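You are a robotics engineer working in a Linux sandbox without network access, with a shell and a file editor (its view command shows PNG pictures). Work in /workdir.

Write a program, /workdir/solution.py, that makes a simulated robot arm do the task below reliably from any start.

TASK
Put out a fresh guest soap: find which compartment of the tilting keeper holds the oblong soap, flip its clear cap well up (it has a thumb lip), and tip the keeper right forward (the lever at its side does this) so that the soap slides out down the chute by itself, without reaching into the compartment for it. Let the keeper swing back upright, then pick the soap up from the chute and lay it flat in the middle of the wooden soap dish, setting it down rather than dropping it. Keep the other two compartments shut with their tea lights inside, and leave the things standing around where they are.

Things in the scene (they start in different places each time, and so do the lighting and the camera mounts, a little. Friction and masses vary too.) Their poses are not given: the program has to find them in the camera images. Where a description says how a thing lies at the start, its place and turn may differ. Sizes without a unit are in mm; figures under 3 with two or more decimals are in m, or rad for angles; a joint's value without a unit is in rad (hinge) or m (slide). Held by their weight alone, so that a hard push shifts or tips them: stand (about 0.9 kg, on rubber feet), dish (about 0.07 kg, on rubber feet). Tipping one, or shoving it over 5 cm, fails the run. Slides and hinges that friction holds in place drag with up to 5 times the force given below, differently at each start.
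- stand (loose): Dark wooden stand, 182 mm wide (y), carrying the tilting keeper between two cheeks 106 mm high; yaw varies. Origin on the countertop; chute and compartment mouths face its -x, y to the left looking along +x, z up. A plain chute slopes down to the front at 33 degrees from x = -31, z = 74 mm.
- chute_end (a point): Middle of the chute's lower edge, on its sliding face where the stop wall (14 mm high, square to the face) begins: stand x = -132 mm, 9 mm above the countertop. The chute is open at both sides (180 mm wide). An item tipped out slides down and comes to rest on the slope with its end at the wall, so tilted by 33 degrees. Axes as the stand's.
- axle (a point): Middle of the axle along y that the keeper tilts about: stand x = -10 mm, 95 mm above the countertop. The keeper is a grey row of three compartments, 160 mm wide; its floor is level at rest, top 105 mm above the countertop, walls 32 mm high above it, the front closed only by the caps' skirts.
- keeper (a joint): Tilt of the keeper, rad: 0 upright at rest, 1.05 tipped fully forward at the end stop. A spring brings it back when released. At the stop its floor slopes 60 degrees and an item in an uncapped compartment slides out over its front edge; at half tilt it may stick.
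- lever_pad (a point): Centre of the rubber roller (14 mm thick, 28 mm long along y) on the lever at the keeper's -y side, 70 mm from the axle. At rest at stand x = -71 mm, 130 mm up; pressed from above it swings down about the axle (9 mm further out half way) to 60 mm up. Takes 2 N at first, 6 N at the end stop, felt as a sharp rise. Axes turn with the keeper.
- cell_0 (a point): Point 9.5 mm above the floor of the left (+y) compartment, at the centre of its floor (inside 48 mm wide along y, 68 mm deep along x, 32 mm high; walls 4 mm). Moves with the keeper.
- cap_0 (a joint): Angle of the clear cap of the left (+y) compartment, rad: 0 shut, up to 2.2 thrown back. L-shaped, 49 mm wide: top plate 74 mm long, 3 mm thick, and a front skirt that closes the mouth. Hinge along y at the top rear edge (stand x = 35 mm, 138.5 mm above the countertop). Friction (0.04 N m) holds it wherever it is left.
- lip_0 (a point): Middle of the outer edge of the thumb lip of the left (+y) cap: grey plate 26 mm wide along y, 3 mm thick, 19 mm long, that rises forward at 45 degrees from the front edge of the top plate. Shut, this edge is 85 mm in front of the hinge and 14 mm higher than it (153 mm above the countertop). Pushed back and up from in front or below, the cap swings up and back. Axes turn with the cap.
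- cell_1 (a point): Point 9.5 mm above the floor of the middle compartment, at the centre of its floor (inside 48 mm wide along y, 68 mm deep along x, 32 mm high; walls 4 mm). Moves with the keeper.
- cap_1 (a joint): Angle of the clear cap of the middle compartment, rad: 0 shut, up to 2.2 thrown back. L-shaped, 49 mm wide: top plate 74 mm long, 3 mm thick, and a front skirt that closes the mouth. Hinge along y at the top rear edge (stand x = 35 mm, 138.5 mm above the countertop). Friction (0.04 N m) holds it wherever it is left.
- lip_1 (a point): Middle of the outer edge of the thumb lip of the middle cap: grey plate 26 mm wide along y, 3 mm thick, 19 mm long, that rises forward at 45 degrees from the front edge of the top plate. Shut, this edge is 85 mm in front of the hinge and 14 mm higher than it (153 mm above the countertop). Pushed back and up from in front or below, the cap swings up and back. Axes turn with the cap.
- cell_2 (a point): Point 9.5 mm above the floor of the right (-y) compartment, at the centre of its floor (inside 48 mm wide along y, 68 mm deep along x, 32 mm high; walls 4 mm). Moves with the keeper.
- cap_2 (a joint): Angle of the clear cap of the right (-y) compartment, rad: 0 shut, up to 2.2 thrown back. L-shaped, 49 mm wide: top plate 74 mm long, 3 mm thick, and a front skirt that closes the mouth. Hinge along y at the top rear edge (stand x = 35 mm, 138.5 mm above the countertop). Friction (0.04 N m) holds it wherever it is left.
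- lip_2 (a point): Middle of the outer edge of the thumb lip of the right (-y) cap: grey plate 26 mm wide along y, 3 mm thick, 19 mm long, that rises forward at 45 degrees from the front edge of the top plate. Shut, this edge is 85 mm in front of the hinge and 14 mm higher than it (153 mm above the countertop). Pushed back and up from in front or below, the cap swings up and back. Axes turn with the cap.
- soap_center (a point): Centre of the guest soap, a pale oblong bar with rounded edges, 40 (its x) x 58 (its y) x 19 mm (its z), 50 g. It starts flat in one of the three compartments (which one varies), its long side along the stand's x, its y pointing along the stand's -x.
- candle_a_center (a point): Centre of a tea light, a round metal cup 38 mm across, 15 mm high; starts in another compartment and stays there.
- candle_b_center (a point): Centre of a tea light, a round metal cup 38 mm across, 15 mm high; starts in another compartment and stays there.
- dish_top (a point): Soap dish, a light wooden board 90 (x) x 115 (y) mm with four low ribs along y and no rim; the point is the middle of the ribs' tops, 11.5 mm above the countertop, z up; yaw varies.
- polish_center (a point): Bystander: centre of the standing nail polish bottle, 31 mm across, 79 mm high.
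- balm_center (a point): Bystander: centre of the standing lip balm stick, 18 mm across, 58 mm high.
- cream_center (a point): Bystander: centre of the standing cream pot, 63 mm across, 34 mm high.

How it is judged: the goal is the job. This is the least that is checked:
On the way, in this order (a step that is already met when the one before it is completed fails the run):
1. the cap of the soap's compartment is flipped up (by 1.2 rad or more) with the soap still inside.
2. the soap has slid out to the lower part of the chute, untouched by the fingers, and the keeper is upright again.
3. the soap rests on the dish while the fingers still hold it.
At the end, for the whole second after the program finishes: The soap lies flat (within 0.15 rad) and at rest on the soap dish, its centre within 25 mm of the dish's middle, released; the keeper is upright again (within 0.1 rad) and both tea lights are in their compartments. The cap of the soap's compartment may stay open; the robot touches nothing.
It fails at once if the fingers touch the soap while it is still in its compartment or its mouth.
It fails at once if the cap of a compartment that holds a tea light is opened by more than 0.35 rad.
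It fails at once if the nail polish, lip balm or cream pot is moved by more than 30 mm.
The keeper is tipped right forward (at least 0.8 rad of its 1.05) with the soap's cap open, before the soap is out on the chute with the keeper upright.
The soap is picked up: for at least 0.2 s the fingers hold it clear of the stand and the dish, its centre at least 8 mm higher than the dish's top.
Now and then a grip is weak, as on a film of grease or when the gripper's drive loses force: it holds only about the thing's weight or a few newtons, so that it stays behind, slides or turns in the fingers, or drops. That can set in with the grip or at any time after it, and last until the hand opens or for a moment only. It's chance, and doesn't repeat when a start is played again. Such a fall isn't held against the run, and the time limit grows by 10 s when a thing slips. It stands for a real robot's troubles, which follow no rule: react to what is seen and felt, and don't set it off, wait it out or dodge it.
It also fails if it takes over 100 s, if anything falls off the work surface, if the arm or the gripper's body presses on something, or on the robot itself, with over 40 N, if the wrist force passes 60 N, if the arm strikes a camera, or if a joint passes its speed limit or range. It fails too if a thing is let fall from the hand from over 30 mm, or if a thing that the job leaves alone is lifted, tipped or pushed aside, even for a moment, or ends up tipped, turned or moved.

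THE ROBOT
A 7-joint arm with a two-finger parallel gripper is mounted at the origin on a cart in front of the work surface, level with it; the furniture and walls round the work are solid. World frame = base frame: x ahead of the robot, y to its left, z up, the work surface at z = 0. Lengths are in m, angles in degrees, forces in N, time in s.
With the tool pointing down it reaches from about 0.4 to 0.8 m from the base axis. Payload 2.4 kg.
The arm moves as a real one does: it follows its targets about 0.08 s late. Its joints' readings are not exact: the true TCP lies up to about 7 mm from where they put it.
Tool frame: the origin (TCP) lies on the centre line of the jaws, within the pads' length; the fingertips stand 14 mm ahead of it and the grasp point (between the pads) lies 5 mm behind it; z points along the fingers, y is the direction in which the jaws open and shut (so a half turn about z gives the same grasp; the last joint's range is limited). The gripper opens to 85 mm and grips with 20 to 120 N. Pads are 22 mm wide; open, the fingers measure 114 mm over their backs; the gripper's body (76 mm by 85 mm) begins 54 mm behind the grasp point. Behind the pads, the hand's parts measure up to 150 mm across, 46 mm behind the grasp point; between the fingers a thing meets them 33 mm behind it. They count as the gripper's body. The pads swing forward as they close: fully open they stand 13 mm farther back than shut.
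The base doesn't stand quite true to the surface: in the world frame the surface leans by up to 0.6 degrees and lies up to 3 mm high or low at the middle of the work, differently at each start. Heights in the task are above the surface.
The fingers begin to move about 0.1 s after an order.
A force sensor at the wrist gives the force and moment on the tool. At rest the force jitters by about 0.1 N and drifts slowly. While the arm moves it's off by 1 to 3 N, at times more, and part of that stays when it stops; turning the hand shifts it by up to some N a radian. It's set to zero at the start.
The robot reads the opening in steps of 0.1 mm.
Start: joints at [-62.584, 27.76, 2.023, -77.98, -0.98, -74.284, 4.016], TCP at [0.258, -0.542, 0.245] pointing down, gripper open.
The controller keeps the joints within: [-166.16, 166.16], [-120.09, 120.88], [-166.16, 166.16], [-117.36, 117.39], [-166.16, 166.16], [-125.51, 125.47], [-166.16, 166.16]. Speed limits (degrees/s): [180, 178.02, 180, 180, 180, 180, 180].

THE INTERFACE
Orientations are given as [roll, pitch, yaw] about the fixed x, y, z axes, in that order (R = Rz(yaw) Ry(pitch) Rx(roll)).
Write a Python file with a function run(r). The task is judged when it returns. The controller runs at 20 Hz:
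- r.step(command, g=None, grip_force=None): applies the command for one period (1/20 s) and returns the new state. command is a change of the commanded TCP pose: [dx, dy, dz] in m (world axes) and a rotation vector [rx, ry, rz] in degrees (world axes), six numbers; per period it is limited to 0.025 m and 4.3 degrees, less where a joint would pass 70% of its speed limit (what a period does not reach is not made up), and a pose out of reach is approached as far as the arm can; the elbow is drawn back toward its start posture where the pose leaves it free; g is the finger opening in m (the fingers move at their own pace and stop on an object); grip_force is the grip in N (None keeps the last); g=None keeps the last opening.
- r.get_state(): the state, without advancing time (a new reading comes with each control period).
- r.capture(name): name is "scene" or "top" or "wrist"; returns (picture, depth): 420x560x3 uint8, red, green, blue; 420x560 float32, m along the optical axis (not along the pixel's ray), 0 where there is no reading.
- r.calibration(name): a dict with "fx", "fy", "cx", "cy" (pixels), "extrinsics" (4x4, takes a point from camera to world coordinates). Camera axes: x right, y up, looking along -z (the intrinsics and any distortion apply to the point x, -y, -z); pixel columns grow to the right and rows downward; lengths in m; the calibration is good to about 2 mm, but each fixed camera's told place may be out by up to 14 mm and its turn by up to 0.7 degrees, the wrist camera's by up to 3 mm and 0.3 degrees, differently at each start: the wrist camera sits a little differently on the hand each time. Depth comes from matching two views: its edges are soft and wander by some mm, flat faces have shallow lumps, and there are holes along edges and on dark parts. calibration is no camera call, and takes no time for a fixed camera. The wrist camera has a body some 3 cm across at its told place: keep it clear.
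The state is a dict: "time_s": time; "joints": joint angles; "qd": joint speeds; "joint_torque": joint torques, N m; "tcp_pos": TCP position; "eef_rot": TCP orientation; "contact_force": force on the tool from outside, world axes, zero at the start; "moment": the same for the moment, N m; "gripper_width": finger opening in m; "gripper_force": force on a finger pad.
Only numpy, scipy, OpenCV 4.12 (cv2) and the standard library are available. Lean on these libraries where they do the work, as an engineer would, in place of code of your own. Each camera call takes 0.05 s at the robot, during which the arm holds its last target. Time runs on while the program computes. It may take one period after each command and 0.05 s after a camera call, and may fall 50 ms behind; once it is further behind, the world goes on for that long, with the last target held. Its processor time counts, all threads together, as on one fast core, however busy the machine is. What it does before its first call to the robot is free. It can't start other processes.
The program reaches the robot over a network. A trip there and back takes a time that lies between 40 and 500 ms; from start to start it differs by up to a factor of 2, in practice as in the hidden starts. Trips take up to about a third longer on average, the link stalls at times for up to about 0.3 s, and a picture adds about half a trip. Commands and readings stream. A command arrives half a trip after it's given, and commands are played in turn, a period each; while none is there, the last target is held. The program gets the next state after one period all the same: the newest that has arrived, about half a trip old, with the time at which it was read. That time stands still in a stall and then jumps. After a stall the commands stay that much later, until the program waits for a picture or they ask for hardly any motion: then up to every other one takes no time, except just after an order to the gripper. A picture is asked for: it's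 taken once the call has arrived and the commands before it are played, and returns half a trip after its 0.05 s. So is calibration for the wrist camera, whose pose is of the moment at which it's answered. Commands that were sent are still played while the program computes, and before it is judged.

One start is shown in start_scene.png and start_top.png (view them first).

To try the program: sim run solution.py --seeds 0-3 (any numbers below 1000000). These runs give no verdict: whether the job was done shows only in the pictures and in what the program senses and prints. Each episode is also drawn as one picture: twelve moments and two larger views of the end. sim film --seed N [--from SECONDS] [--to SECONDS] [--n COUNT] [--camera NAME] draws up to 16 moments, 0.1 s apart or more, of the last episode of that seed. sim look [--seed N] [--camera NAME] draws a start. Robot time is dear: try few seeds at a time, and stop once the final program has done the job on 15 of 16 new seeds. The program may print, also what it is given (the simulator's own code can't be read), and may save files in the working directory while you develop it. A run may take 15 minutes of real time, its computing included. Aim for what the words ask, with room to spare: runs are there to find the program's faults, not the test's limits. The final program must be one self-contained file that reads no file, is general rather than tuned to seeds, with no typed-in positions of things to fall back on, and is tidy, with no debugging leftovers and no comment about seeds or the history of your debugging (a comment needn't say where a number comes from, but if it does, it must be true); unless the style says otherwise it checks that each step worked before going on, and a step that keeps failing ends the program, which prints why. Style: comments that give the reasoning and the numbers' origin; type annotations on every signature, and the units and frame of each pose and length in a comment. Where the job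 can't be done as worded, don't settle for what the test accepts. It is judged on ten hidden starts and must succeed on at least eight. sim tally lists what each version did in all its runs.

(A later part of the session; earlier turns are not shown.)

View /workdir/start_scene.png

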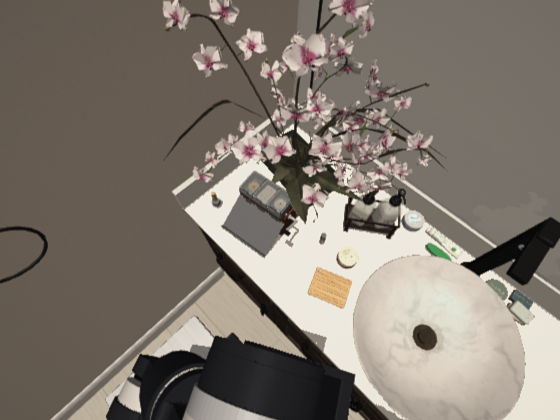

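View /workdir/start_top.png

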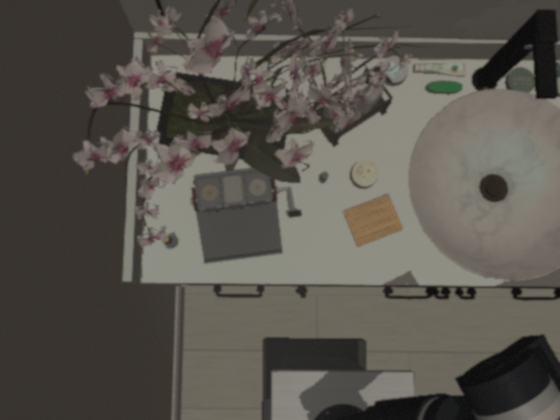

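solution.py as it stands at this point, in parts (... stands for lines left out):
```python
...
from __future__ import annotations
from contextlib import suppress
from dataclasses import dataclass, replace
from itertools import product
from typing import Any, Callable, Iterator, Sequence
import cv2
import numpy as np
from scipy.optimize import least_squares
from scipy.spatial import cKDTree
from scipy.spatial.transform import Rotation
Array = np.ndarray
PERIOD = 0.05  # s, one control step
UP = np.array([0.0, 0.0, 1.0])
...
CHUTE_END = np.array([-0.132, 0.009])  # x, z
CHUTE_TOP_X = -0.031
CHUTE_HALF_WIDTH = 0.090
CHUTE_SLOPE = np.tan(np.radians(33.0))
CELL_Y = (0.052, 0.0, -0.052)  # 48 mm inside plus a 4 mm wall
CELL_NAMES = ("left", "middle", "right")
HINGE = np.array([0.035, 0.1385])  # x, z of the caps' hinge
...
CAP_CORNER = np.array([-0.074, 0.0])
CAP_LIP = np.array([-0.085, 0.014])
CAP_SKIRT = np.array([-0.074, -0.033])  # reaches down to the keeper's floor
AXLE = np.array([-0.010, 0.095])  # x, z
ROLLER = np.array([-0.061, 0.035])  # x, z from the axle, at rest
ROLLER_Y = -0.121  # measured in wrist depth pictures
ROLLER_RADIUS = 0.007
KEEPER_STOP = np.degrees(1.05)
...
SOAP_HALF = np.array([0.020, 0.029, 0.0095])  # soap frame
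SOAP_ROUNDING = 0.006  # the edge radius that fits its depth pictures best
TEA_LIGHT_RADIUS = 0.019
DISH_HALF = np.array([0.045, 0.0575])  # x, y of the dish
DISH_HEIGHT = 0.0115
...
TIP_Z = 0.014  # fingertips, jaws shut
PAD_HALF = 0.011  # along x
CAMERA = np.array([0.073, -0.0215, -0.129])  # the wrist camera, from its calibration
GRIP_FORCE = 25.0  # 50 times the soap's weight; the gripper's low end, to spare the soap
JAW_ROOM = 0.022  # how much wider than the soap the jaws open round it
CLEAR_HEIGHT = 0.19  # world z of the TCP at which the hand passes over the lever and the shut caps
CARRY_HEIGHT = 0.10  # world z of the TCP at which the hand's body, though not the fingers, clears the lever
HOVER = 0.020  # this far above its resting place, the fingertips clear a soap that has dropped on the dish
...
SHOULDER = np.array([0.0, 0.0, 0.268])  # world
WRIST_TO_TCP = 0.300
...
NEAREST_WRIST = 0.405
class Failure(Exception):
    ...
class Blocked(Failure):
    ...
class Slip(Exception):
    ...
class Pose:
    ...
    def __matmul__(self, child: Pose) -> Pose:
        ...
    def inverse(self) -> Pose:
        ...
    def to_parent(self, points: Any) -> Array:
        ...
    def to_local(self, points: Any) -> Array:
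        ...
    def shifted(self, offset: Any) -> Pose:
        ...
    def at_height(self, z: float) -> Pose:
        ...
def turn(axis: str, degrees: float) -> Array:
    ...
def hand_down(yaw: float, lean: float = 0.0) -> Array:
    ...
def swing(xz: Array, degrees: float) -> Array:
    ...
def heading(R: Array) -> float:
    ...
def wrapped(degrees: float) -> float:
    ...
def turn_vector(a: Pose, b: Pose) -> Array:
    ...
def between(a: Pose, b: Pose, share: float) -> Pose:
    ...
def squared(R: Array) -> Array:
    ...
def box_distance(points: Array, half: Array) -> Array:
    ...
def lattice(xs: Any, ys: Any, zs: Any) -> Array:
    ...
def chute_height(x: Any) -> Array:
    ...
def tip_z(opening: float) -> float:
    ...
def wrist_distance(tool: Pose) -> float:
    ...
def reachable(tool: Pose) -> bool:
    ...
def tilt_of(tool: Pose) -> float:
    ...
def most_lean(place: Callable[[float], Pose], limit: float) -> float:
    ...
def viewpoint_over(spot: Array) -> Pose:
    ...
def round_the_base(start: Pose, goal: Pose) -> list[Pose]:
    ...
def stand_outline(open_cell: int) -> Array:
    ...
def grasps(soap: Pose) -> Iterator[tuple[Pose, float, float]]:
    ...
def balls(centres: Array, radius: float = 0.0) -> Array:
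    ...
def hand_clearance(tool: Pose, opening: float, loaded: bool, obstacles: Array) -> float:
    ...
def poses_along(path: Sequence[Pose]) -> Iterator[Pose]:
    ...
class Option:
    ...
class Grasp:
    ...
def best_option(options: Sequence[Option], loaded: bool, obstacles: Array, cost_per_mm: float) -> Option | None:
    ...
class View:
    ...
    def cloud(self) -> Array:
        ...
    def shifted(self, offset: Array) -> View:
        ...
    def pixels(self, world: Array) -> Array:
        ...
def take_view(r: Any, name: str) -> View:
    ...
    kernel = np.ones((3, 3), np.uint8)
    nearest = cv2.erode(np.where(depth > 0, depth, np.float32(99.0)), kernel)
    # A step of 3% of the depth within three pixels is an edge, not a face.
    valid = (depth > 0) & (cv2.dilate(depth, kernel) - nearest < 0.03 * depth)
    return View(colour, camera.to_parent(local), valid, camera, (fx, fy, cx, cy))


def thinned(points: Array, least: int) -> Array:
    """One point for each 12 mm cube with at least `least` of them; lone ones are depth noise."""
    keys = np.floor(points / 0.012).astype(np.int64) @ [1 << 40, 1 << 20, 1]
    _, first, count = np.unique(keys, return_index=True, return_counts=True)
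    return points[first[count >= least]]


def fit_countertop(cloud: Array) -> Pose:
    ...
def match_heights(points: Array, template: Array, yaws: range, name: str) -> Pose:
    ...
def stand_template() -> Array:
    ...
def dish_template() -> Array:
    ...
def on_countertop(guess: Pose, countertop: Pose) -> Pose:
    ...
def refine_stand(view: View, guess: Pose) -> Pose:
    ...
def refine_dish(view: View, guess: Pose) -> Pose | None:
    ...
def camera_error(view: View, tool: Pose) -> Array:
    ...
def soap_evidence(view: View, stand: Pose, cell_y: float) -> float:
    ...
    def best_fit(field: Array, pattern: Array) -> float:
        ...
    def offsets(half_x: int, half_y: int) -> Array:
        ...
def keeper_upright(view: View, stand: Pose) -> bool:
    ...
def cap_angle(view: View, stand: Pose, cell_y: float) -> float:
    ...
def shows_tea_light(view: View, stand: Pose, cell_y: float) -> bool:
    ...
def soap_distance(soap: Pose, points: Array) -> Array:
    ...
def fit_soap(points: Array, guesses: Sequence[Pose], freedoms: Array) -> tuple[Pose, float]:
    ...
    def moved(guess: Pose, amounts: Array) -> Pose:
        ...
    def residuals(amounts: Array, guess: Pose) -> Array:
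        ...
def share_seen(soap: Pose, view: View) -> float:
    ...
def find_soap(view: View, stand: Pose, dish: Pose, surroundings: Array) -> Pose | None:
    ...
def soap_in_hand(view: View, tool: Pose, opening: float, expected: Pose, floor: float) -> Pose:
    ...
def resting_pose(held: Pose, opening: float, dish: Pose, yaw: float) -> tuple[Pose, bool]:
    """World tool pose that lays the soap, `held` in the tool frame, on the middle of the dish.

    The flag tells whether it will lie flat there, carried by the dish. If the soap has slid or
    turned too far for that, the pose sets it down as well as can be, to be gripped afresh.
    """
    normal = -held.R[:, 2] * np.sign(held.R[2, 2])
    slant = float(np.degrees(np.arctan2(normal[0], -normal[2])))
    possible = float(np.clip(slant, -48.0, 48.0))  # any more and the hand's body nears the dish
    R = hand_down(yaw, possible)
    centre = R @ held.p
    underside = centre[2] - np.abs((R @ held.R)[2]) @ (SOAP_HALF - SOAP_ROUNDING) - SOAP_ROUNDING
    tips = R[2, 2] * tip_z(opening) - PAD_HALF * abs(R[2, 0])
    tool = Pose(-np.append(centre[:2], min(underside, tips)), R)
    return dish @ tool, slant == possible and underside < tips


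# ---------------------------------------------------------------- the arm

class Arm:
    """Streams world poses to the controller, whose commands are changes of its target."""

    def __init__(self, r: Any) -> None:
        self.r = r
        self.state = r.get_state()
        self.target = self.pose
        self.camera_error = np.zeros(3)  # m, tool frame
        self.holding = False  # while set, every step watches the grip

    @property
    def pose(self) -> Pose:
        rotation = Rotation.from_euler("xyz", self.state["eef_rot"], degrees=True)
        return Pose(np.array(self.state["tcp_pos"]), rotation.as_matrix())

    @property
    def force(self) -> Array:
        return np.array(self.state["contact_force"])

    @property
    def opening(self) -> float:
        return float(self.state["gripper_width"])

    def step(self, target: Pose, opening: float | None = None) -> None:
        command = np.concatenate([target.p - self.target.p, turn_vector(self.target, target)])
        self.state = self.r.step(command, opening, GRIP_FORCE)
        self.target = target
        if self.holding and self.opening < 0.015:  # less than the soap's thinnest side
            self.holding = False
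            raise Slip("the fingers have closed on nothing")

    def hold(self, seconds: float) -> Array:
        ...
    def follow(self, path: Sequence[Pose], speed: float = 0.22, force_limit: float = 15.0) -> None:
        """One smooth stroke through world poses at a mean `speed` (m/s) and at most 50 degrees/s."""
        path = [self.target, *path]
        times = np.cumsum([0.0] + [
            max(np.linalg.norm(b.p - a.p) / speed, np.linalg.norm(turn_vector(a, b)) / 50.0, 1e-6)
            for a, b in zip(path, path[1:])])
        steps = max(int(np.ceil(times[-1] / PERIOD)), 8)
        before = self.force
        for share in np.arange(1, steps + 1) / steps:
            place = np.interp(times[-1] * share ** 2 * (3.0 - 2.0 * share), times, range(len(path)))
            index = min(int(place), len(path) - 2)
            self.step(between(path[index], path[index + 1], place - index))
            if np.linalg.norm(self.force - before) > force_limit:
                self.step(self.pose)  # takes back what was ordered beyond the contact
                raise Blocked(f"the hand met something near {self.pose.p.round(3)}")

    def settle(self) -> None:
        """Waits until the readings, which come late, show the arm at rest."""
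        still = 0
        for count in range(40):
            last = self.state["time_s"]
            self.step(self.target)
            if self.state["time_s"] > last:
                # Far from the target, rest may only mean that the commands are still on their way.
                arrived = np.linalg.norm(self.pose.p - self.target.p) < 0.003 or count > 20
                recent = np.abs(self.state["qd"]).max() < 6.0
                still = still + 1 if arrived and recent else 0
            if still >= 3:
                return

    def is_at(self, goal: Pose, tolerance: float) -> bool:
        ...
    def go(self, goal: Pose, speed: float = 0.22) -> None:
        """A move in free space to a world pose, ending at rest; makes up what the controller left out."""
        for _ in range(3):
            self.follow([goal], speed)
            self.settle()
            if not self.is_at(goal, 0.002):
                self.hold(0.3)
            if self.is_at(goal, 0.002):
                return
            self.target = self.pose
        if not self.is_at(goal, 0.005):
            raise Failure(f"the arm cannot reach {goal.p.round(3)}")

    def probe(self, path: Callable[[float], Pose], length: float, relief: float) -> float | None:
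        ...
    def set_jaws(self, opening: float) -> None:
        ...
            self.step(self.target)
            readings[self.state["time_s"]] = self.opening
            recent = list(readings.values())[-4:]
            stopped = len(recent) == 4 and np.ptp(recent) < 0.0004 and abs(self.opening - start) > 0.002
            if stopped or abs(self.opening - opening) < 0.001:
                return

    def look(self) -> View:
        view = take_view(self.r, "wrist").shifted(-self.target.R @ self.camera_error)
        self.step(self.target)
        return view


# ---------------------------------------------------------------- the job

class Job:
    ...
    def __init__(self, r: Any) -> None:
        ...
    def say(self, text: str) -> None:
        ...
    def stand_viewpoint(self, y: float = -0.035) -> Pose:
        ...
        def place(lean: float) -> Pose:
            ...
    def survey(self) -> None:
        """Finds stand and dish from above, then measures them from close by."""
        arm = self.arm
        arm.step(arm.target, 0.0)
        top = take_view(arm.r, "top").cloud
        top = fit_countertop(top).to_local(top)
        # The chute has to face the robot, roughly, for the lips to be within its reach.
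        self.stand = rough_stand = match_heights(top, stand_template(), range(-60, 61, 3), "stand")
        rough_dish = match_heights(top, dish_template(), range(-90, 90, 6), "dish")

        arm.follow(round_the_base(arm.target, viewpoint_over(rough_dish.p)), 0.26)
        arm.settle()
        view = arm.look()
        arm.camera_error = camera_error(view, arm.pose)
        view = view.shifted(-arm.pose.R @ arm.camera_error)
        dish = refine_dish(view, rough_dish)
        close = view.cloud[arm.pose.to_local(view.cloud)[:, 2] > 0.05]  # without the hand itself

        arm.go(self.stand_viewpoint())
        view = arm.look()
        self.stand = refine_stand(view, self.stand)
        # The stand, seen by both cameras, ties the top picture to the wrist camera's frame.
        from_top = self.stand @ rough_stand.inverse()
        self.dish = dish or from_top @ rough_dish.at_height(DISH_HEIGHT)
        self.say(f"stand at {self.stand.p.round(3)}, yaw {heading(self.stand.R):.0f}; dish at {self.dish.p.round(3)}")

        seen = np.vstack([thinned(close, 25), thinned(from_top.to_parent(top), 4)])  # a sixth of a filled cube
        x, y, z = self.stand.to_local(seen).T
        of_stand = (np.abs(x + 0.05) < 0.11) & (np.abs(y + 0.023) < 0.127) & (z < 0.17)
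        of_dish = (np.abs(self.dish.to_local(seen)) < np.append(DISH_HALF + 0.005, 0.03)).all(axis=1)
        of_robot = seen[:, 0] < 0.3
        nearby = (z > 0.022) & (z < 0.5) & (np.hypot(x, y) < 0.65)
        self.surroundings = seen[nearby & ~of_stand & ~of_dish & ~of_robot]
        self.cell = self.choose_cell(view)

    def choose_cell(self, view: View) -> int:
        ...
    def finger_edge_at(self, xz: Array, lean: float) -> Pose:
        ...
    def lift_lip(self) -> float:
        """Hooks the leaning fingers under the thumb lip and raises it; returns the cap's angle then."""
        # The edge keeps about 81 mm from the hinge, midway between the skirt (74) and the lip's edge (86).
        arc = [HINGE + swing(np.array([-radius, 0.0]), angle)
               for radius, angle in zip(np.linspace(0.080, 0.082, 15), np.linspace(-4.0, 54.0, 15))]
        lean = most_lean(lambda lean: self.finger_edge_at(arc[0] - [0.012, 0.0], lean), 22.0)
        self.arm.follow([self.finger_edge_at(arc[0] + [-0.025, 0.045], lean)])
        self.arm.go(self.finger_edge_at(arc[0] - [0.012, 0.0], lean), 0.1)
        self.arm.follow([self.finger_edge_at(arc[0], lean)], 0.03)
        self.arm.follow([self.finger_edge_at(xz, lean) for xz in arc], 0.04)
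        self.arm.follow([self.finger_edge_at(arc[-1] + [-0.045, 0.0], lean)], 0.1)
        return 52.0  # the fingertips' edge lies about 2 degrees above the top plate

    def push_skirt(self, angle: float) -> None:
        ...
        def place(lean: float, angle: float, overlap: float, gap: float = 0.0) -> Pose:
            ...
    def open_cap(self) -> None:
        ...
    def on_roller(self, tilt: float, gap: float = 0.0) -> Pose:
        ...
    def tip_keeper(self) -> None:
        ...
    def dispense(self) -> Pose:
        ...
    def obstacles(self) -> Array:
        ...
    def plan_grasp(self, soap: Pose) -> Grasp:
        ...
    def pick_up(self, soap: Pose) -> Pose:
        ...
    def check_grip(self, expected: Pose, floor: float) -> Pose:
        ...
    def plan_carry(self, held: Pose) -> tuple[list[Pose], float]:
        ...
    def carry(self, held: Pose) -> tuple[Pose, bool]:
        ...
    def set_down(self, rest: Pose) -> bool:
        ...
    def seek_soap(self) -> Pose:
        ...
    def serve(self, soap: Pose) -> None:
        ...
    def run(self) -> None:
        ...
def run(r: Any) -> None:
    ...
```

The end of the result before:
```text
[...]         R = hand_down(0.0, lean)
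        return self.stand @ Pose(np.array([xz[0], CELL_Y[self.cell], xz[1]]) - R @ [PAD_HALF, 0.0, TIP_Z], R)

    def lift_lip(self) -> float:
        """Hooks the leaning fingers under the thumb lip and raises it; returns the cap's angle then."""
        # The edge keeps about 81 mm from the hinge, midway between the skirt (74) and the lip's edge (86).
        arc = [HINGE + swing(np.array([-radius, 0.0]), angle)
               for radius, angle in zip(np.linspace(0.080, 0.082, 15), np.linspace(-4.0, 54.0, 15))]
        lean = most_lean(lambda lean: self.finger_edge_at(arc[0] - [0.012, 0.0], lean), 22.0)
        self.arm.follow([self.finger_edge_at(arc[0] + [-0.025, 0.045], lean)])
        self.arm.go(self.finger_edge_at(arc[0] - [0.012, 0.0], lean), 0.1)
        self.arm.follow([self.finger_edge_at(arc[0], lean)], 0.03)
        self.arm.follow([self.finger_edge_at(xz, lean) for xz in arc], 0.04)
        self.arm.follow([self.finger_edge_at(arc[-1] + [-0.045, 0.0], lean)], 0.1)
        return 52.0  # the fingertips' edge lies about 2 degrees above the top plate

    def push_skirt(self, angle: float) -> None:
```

```bash
cd /workdir; python3 - <<'E'
s=open('solution.py').read()
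def rep(a,b):
    global s
    assert s.count(a)==1,a
    s=s.replace(a,b)
rep('''at a mean `speed` (m/s) and at most 50 degrees/s."""''','''at a mean `speed` (m/s), or slower where it turns.

        A mean of 50 degrees/s peaks at 75, within the controller's 86. A change of force by
        more than `force_limit` raises Blocked.
        """''')
rep('''    def pose(self) -> Pose:
''','''    def pose(self) -> Pose:
        """World pose of the tool, as last read."""
''')
rep('''    def force(self) -> Array:
''','''    def force(self) -> Array:
        """Force on the tool, world axes."""
''')
rep('''    def opening(self) -> float:
''','''    def opening(self) -> float:
        """Between the pads, m."""
''')
rep('''opening: float | None = None) -> None:
''','''opening: float | None = None) -> None:
        """One period toward a world pose, with an order for the jaws' opening (m) if given."""
''')
rep('''    def look(self) -> View:
''','''    def look(self) -> View:
        """A wrist picture, corrected for the error in the camera's told place."""
''')
rep('''                recent = np.abs(self.state["qd"]).max() < 6.0
                still = still + 1 if arrived and recent else 0''','''                slow = np.abs(self.state["qd"]).max() < 6.0
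                still = still + 1 if arrived and slow else 0''')
rep('''        self.target = self.pose
        self.camera_error''','''        self.target = self.pose  # world; what has been ordered so far
        self.camera_error''')
rep('''        close = view.cloud[arm.pose.to_local(view.cloud)[:, 2] > 0.05]  # without the hand itself
''','''        close = beyond_hand(view, arm.pose)
''')
rep('''        seen = np.vstack([thinned(close, 25), thinned(from_top.to_parent(top), 4)])  # a sixth of a filled cube
''','''        # A face through a cube gives some 150 points from the wrist and 25 from the top; a sixth will do.
        close = np.vstack([close, beyond_hand(view, arm.pose)])
        seen = np.vstack([thinned(close, 25), thinned(from_top.to_parent(top), 4)])
''')
rep('''def thinned(''','''def beyond_hand(view: View, tool: Pose) -> Array:
    """A wrist picture's world points without those of the hand, which is at world pose `tool`."""
    return view.cloud[tool.to_local(view.cloud)[:, 2] > 0.05]


def thinned(''')
rep('''        # The edge keeps about 81 mm from the hinge, midway between the skirt (74) and the lip's edge (86).
''','''        # The edge keeps about 81 mm from the hinge, midway between the skirt (74) and the lip's
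        # edge (86). Going along that arc lifts the lip; pushing it level could shove the stand.
''')
rep("        return 52.0  # the fingertips' edge lies about 2 degrees above the top plate","        return 52.0  # roughly: the top plate ends up just behind the arc's end")
open('solution.py','w').write(s)
E
python3 -m pyflakes solution.py 2>&1 | head; wc -l solution.py; sim run solution.py --seeds 100-107 | tee dev/f1.txt
```

```text
1157 solution.py
seed 100: ran (52.33 s, 0.31 s of it while the program computed)
  peaks (forces smoothed over 0.04 s; joint_speed as a share of its limit): {'wrist_N': 17.03, 'joint_speed': 0.52}
  printed:
      6.8 s  stand at [ 0.509  0.301 -0.002], yaw 1; dish at [0.464 0.004 0.011]
      6.8 s  evidence for soap, left to right: [-0.5   0.76 -0.48]
     15.8 s  the middle cap stands at 96 degrees
     25.1 s  the lever takes 5.6 N; its end stop was felt
     30.9 s  the soap is out, at stand [-0.112  0.001  0.033]
     50.8 s  the soap lies 1 mm from the dish's middle, 0 degrees from flat
     50.8 s  done
seed 101: ran (60.63 s, 0.5 s of it while the program computed)
  peaks (forces smoothed over 0.04 s; joint_speed as a share of its limit): {'wrist_N': 12.69, 'joint_speed': 0.71}
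  printed:
      8.4 s  stand at [ 0.504  0.22  -0.003], yaw 3; dish at [ 0.537 -0.022  0.011]
      8.4 s  evidence for soap, left to right: [-0.36  0.75 -0.44]
     17.5 s  the middle cap stands at 96 degrees
     26.8 s  the lever takes 6.1 N; its end stop was felt
     32.6 s  the soap is out, at stand [-0.112 -0.003  0.033]
     59.1 s  the soap lies 2 mm from the dish's middle, 0 degrees from flat
     59.1 s  done
seed 102: ran (52.58 s, 0.41 s of it while the program computed)
  peaks (forces smoothed over 0.04 s; joint_speed as a share of its limit): {'wrist_N': 13.3, 'joint_speed': 0.58}
  printed:
      6.4 s  stand at [ 0.51   0.229 -0.005], yaw 8; dish at [ 0.51  -0.027  0.006]
      6.4 s  evidence for soap, left to right: [-0.18  0.72 -0.72]
     15.4 s  the middle cap stands at 96 degrees
     24.8 s  the lever takes 6.7 N; its end stop was felt
     30.5 s  the soap is out, at stand [-0.112  0.001  0.033]
     51.1 s  the soap lies 2 mm from the dish's middle, 0 degrees from flat
     51.1 s  done
seed 103: ran (51.61 s, 0.33 s of it while the program computed)
  peaks (forces smoothed over 0.04 s; joint_speed as a share of its limit): {'wrist_N': 12.57, 'joint_speed': 0.59}
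  printed:
      6.3 s  stand at [ 0.545  0.215 -0.004], yaw 22; dish at [ 0.439 -0.054  0.008]
      6.3 s  evidence for soap, left to right: [ 0.78 -0.6  -0.19]
     15.2 s  the left cap stands at 96 degrees
     24.4 s  the lever takes 6.2 N; its end stop was felt
     30.3 s  the soap is out, at stand [-0.111  0.052  0.034]
     50.1 s  the soap lies 0 mm from the dish's middle, 0 degrees from flat
     50.1 s  done
seed 104: ran (57.51 s, 0.36 s of it while the program computed)
  peaks (forces smoothed over 0.04 s; joint_speed as a share of its limit): {'wrist_N': 14.17, 'joint_speed': 0.66}
  printed:
      7.5 s  stand at [ 0.53   0.212 -0.001], yaw 11; dish at [ 0.477 -0.035  0.01 ]
      7.5 s  evidence for soap, left to right: [ 0.59 -0.47 -0.61]
     17.0 s  the left cap stands at 96 degrees
     27.5 s  the lever takes 5.7 N; its end stop was felt
     33.7 s  the soap is out, at stand [-0.112  0.051  0.033]
     55.9 s  the soap lies 0 mm from the dish's middle, 0 degrees from flat
     55.9 s  done
seed 105: ran (57.5 s, 0.91 s of it while the program computed)
  peaks (forces smoothed over 0.04 s; joint_speed as a share of its limit): {'wrist_N': 13.28, 'joint_speed': 0.4}
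  printed:
      7.3 s  stand at [0.522 0.194 0.002], yaw 23; dish at [ 0.513 -0.037  0.014]
      7.3 s  evidence for soap, left to right: [-0.48 -0.42  0.78]
     17.0 s  the right cap stands at 96 degrees
     26.3 s  the lever takes 6.2 N; its end stop was felt
     32.5 s  the soap is out, at stand [-0.112 -0.047  0.033]
     55.9 s  the soap lies 1 mm from the dish's middle, 0 degrees from flat
     55.9 s  done
seed 106: ran (55.84 s, 0.31 s of it while the program computed)
  peaks (forces smoothed over 0.04 s; joint_speed as a share of its limit): {'wrist_N': 15.58, 'joint_speed': 0.55}
  printed:
      6.2 s  stand at [0.562 0.199 0.001], yaw 12; dish at [ 0.431 -0.022  0.011]
      6.2 s  evidence for soap, left to right: [-0.41  0.09 -0.29]
      7.9 s  evidence for soap, left to right: [-0.34  0.12 -0.25]
      9.6 s  evidence for soap, left to right: [-0.3   0.11 -0.26]
     18.6 s  the middle cap stands at 96 degrees
     29.1 s  the lever takes 5.6 N; its end stop was felt
     35.1 s  the soap is out, at stand [-0.112 -0.005  0.033]
     54.3 s  the soap lies 1 mm from the dish's middle, 0 degrees from flat
     54.3 s  done
seed 107: ran (51.18 s, 0.46 s of it while the program computed)
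  peaks (forces smoothed over 0.04 s; joint_speed as a share of its limit): {'wrist_N': 11.84, 'joint_speed': 0.71}
  printed:
      6.6 s  stand at [ 0.498  0.25  -0.003], yaw 2; dish at [ 0.455 -0.038  0.01 ]
      6.6 s  evidence for soap, left to right: [-0.49 -0.66  0.77]
     15.6 s  the right cap stands at 96 degrees
     24.2 s  the lever takes 6.9 N; its end stop was felt
     29.8 s  the soap is out, at stand [-0.112 -0.053  0.033]
     49.7 s  the soap lies 1 mm from the dish's middle, 0 degrees from flat
     49.7 s  done
seed 100 drawn, picture: /workdir/pics/film_58_100.png
seed 101 drawn, picture: /workdir/pics/film_58_101.png
seed 102 drawn, picture: /workdir/pics/film_58_102.png
seed 103 drawn, picture: /workdir/pics/film_58_103.png
seed 104 drawn, picture: /workdir/pics/film_58_104.png
seed 105 drawn, picture: /workdir/pics/film_58_105.png
seed 106 drawn, picture: /workdir/pics/film_58_106.png
seed 107 drawn, picture: /workdir/pics/film_58_107.png
8 run
```

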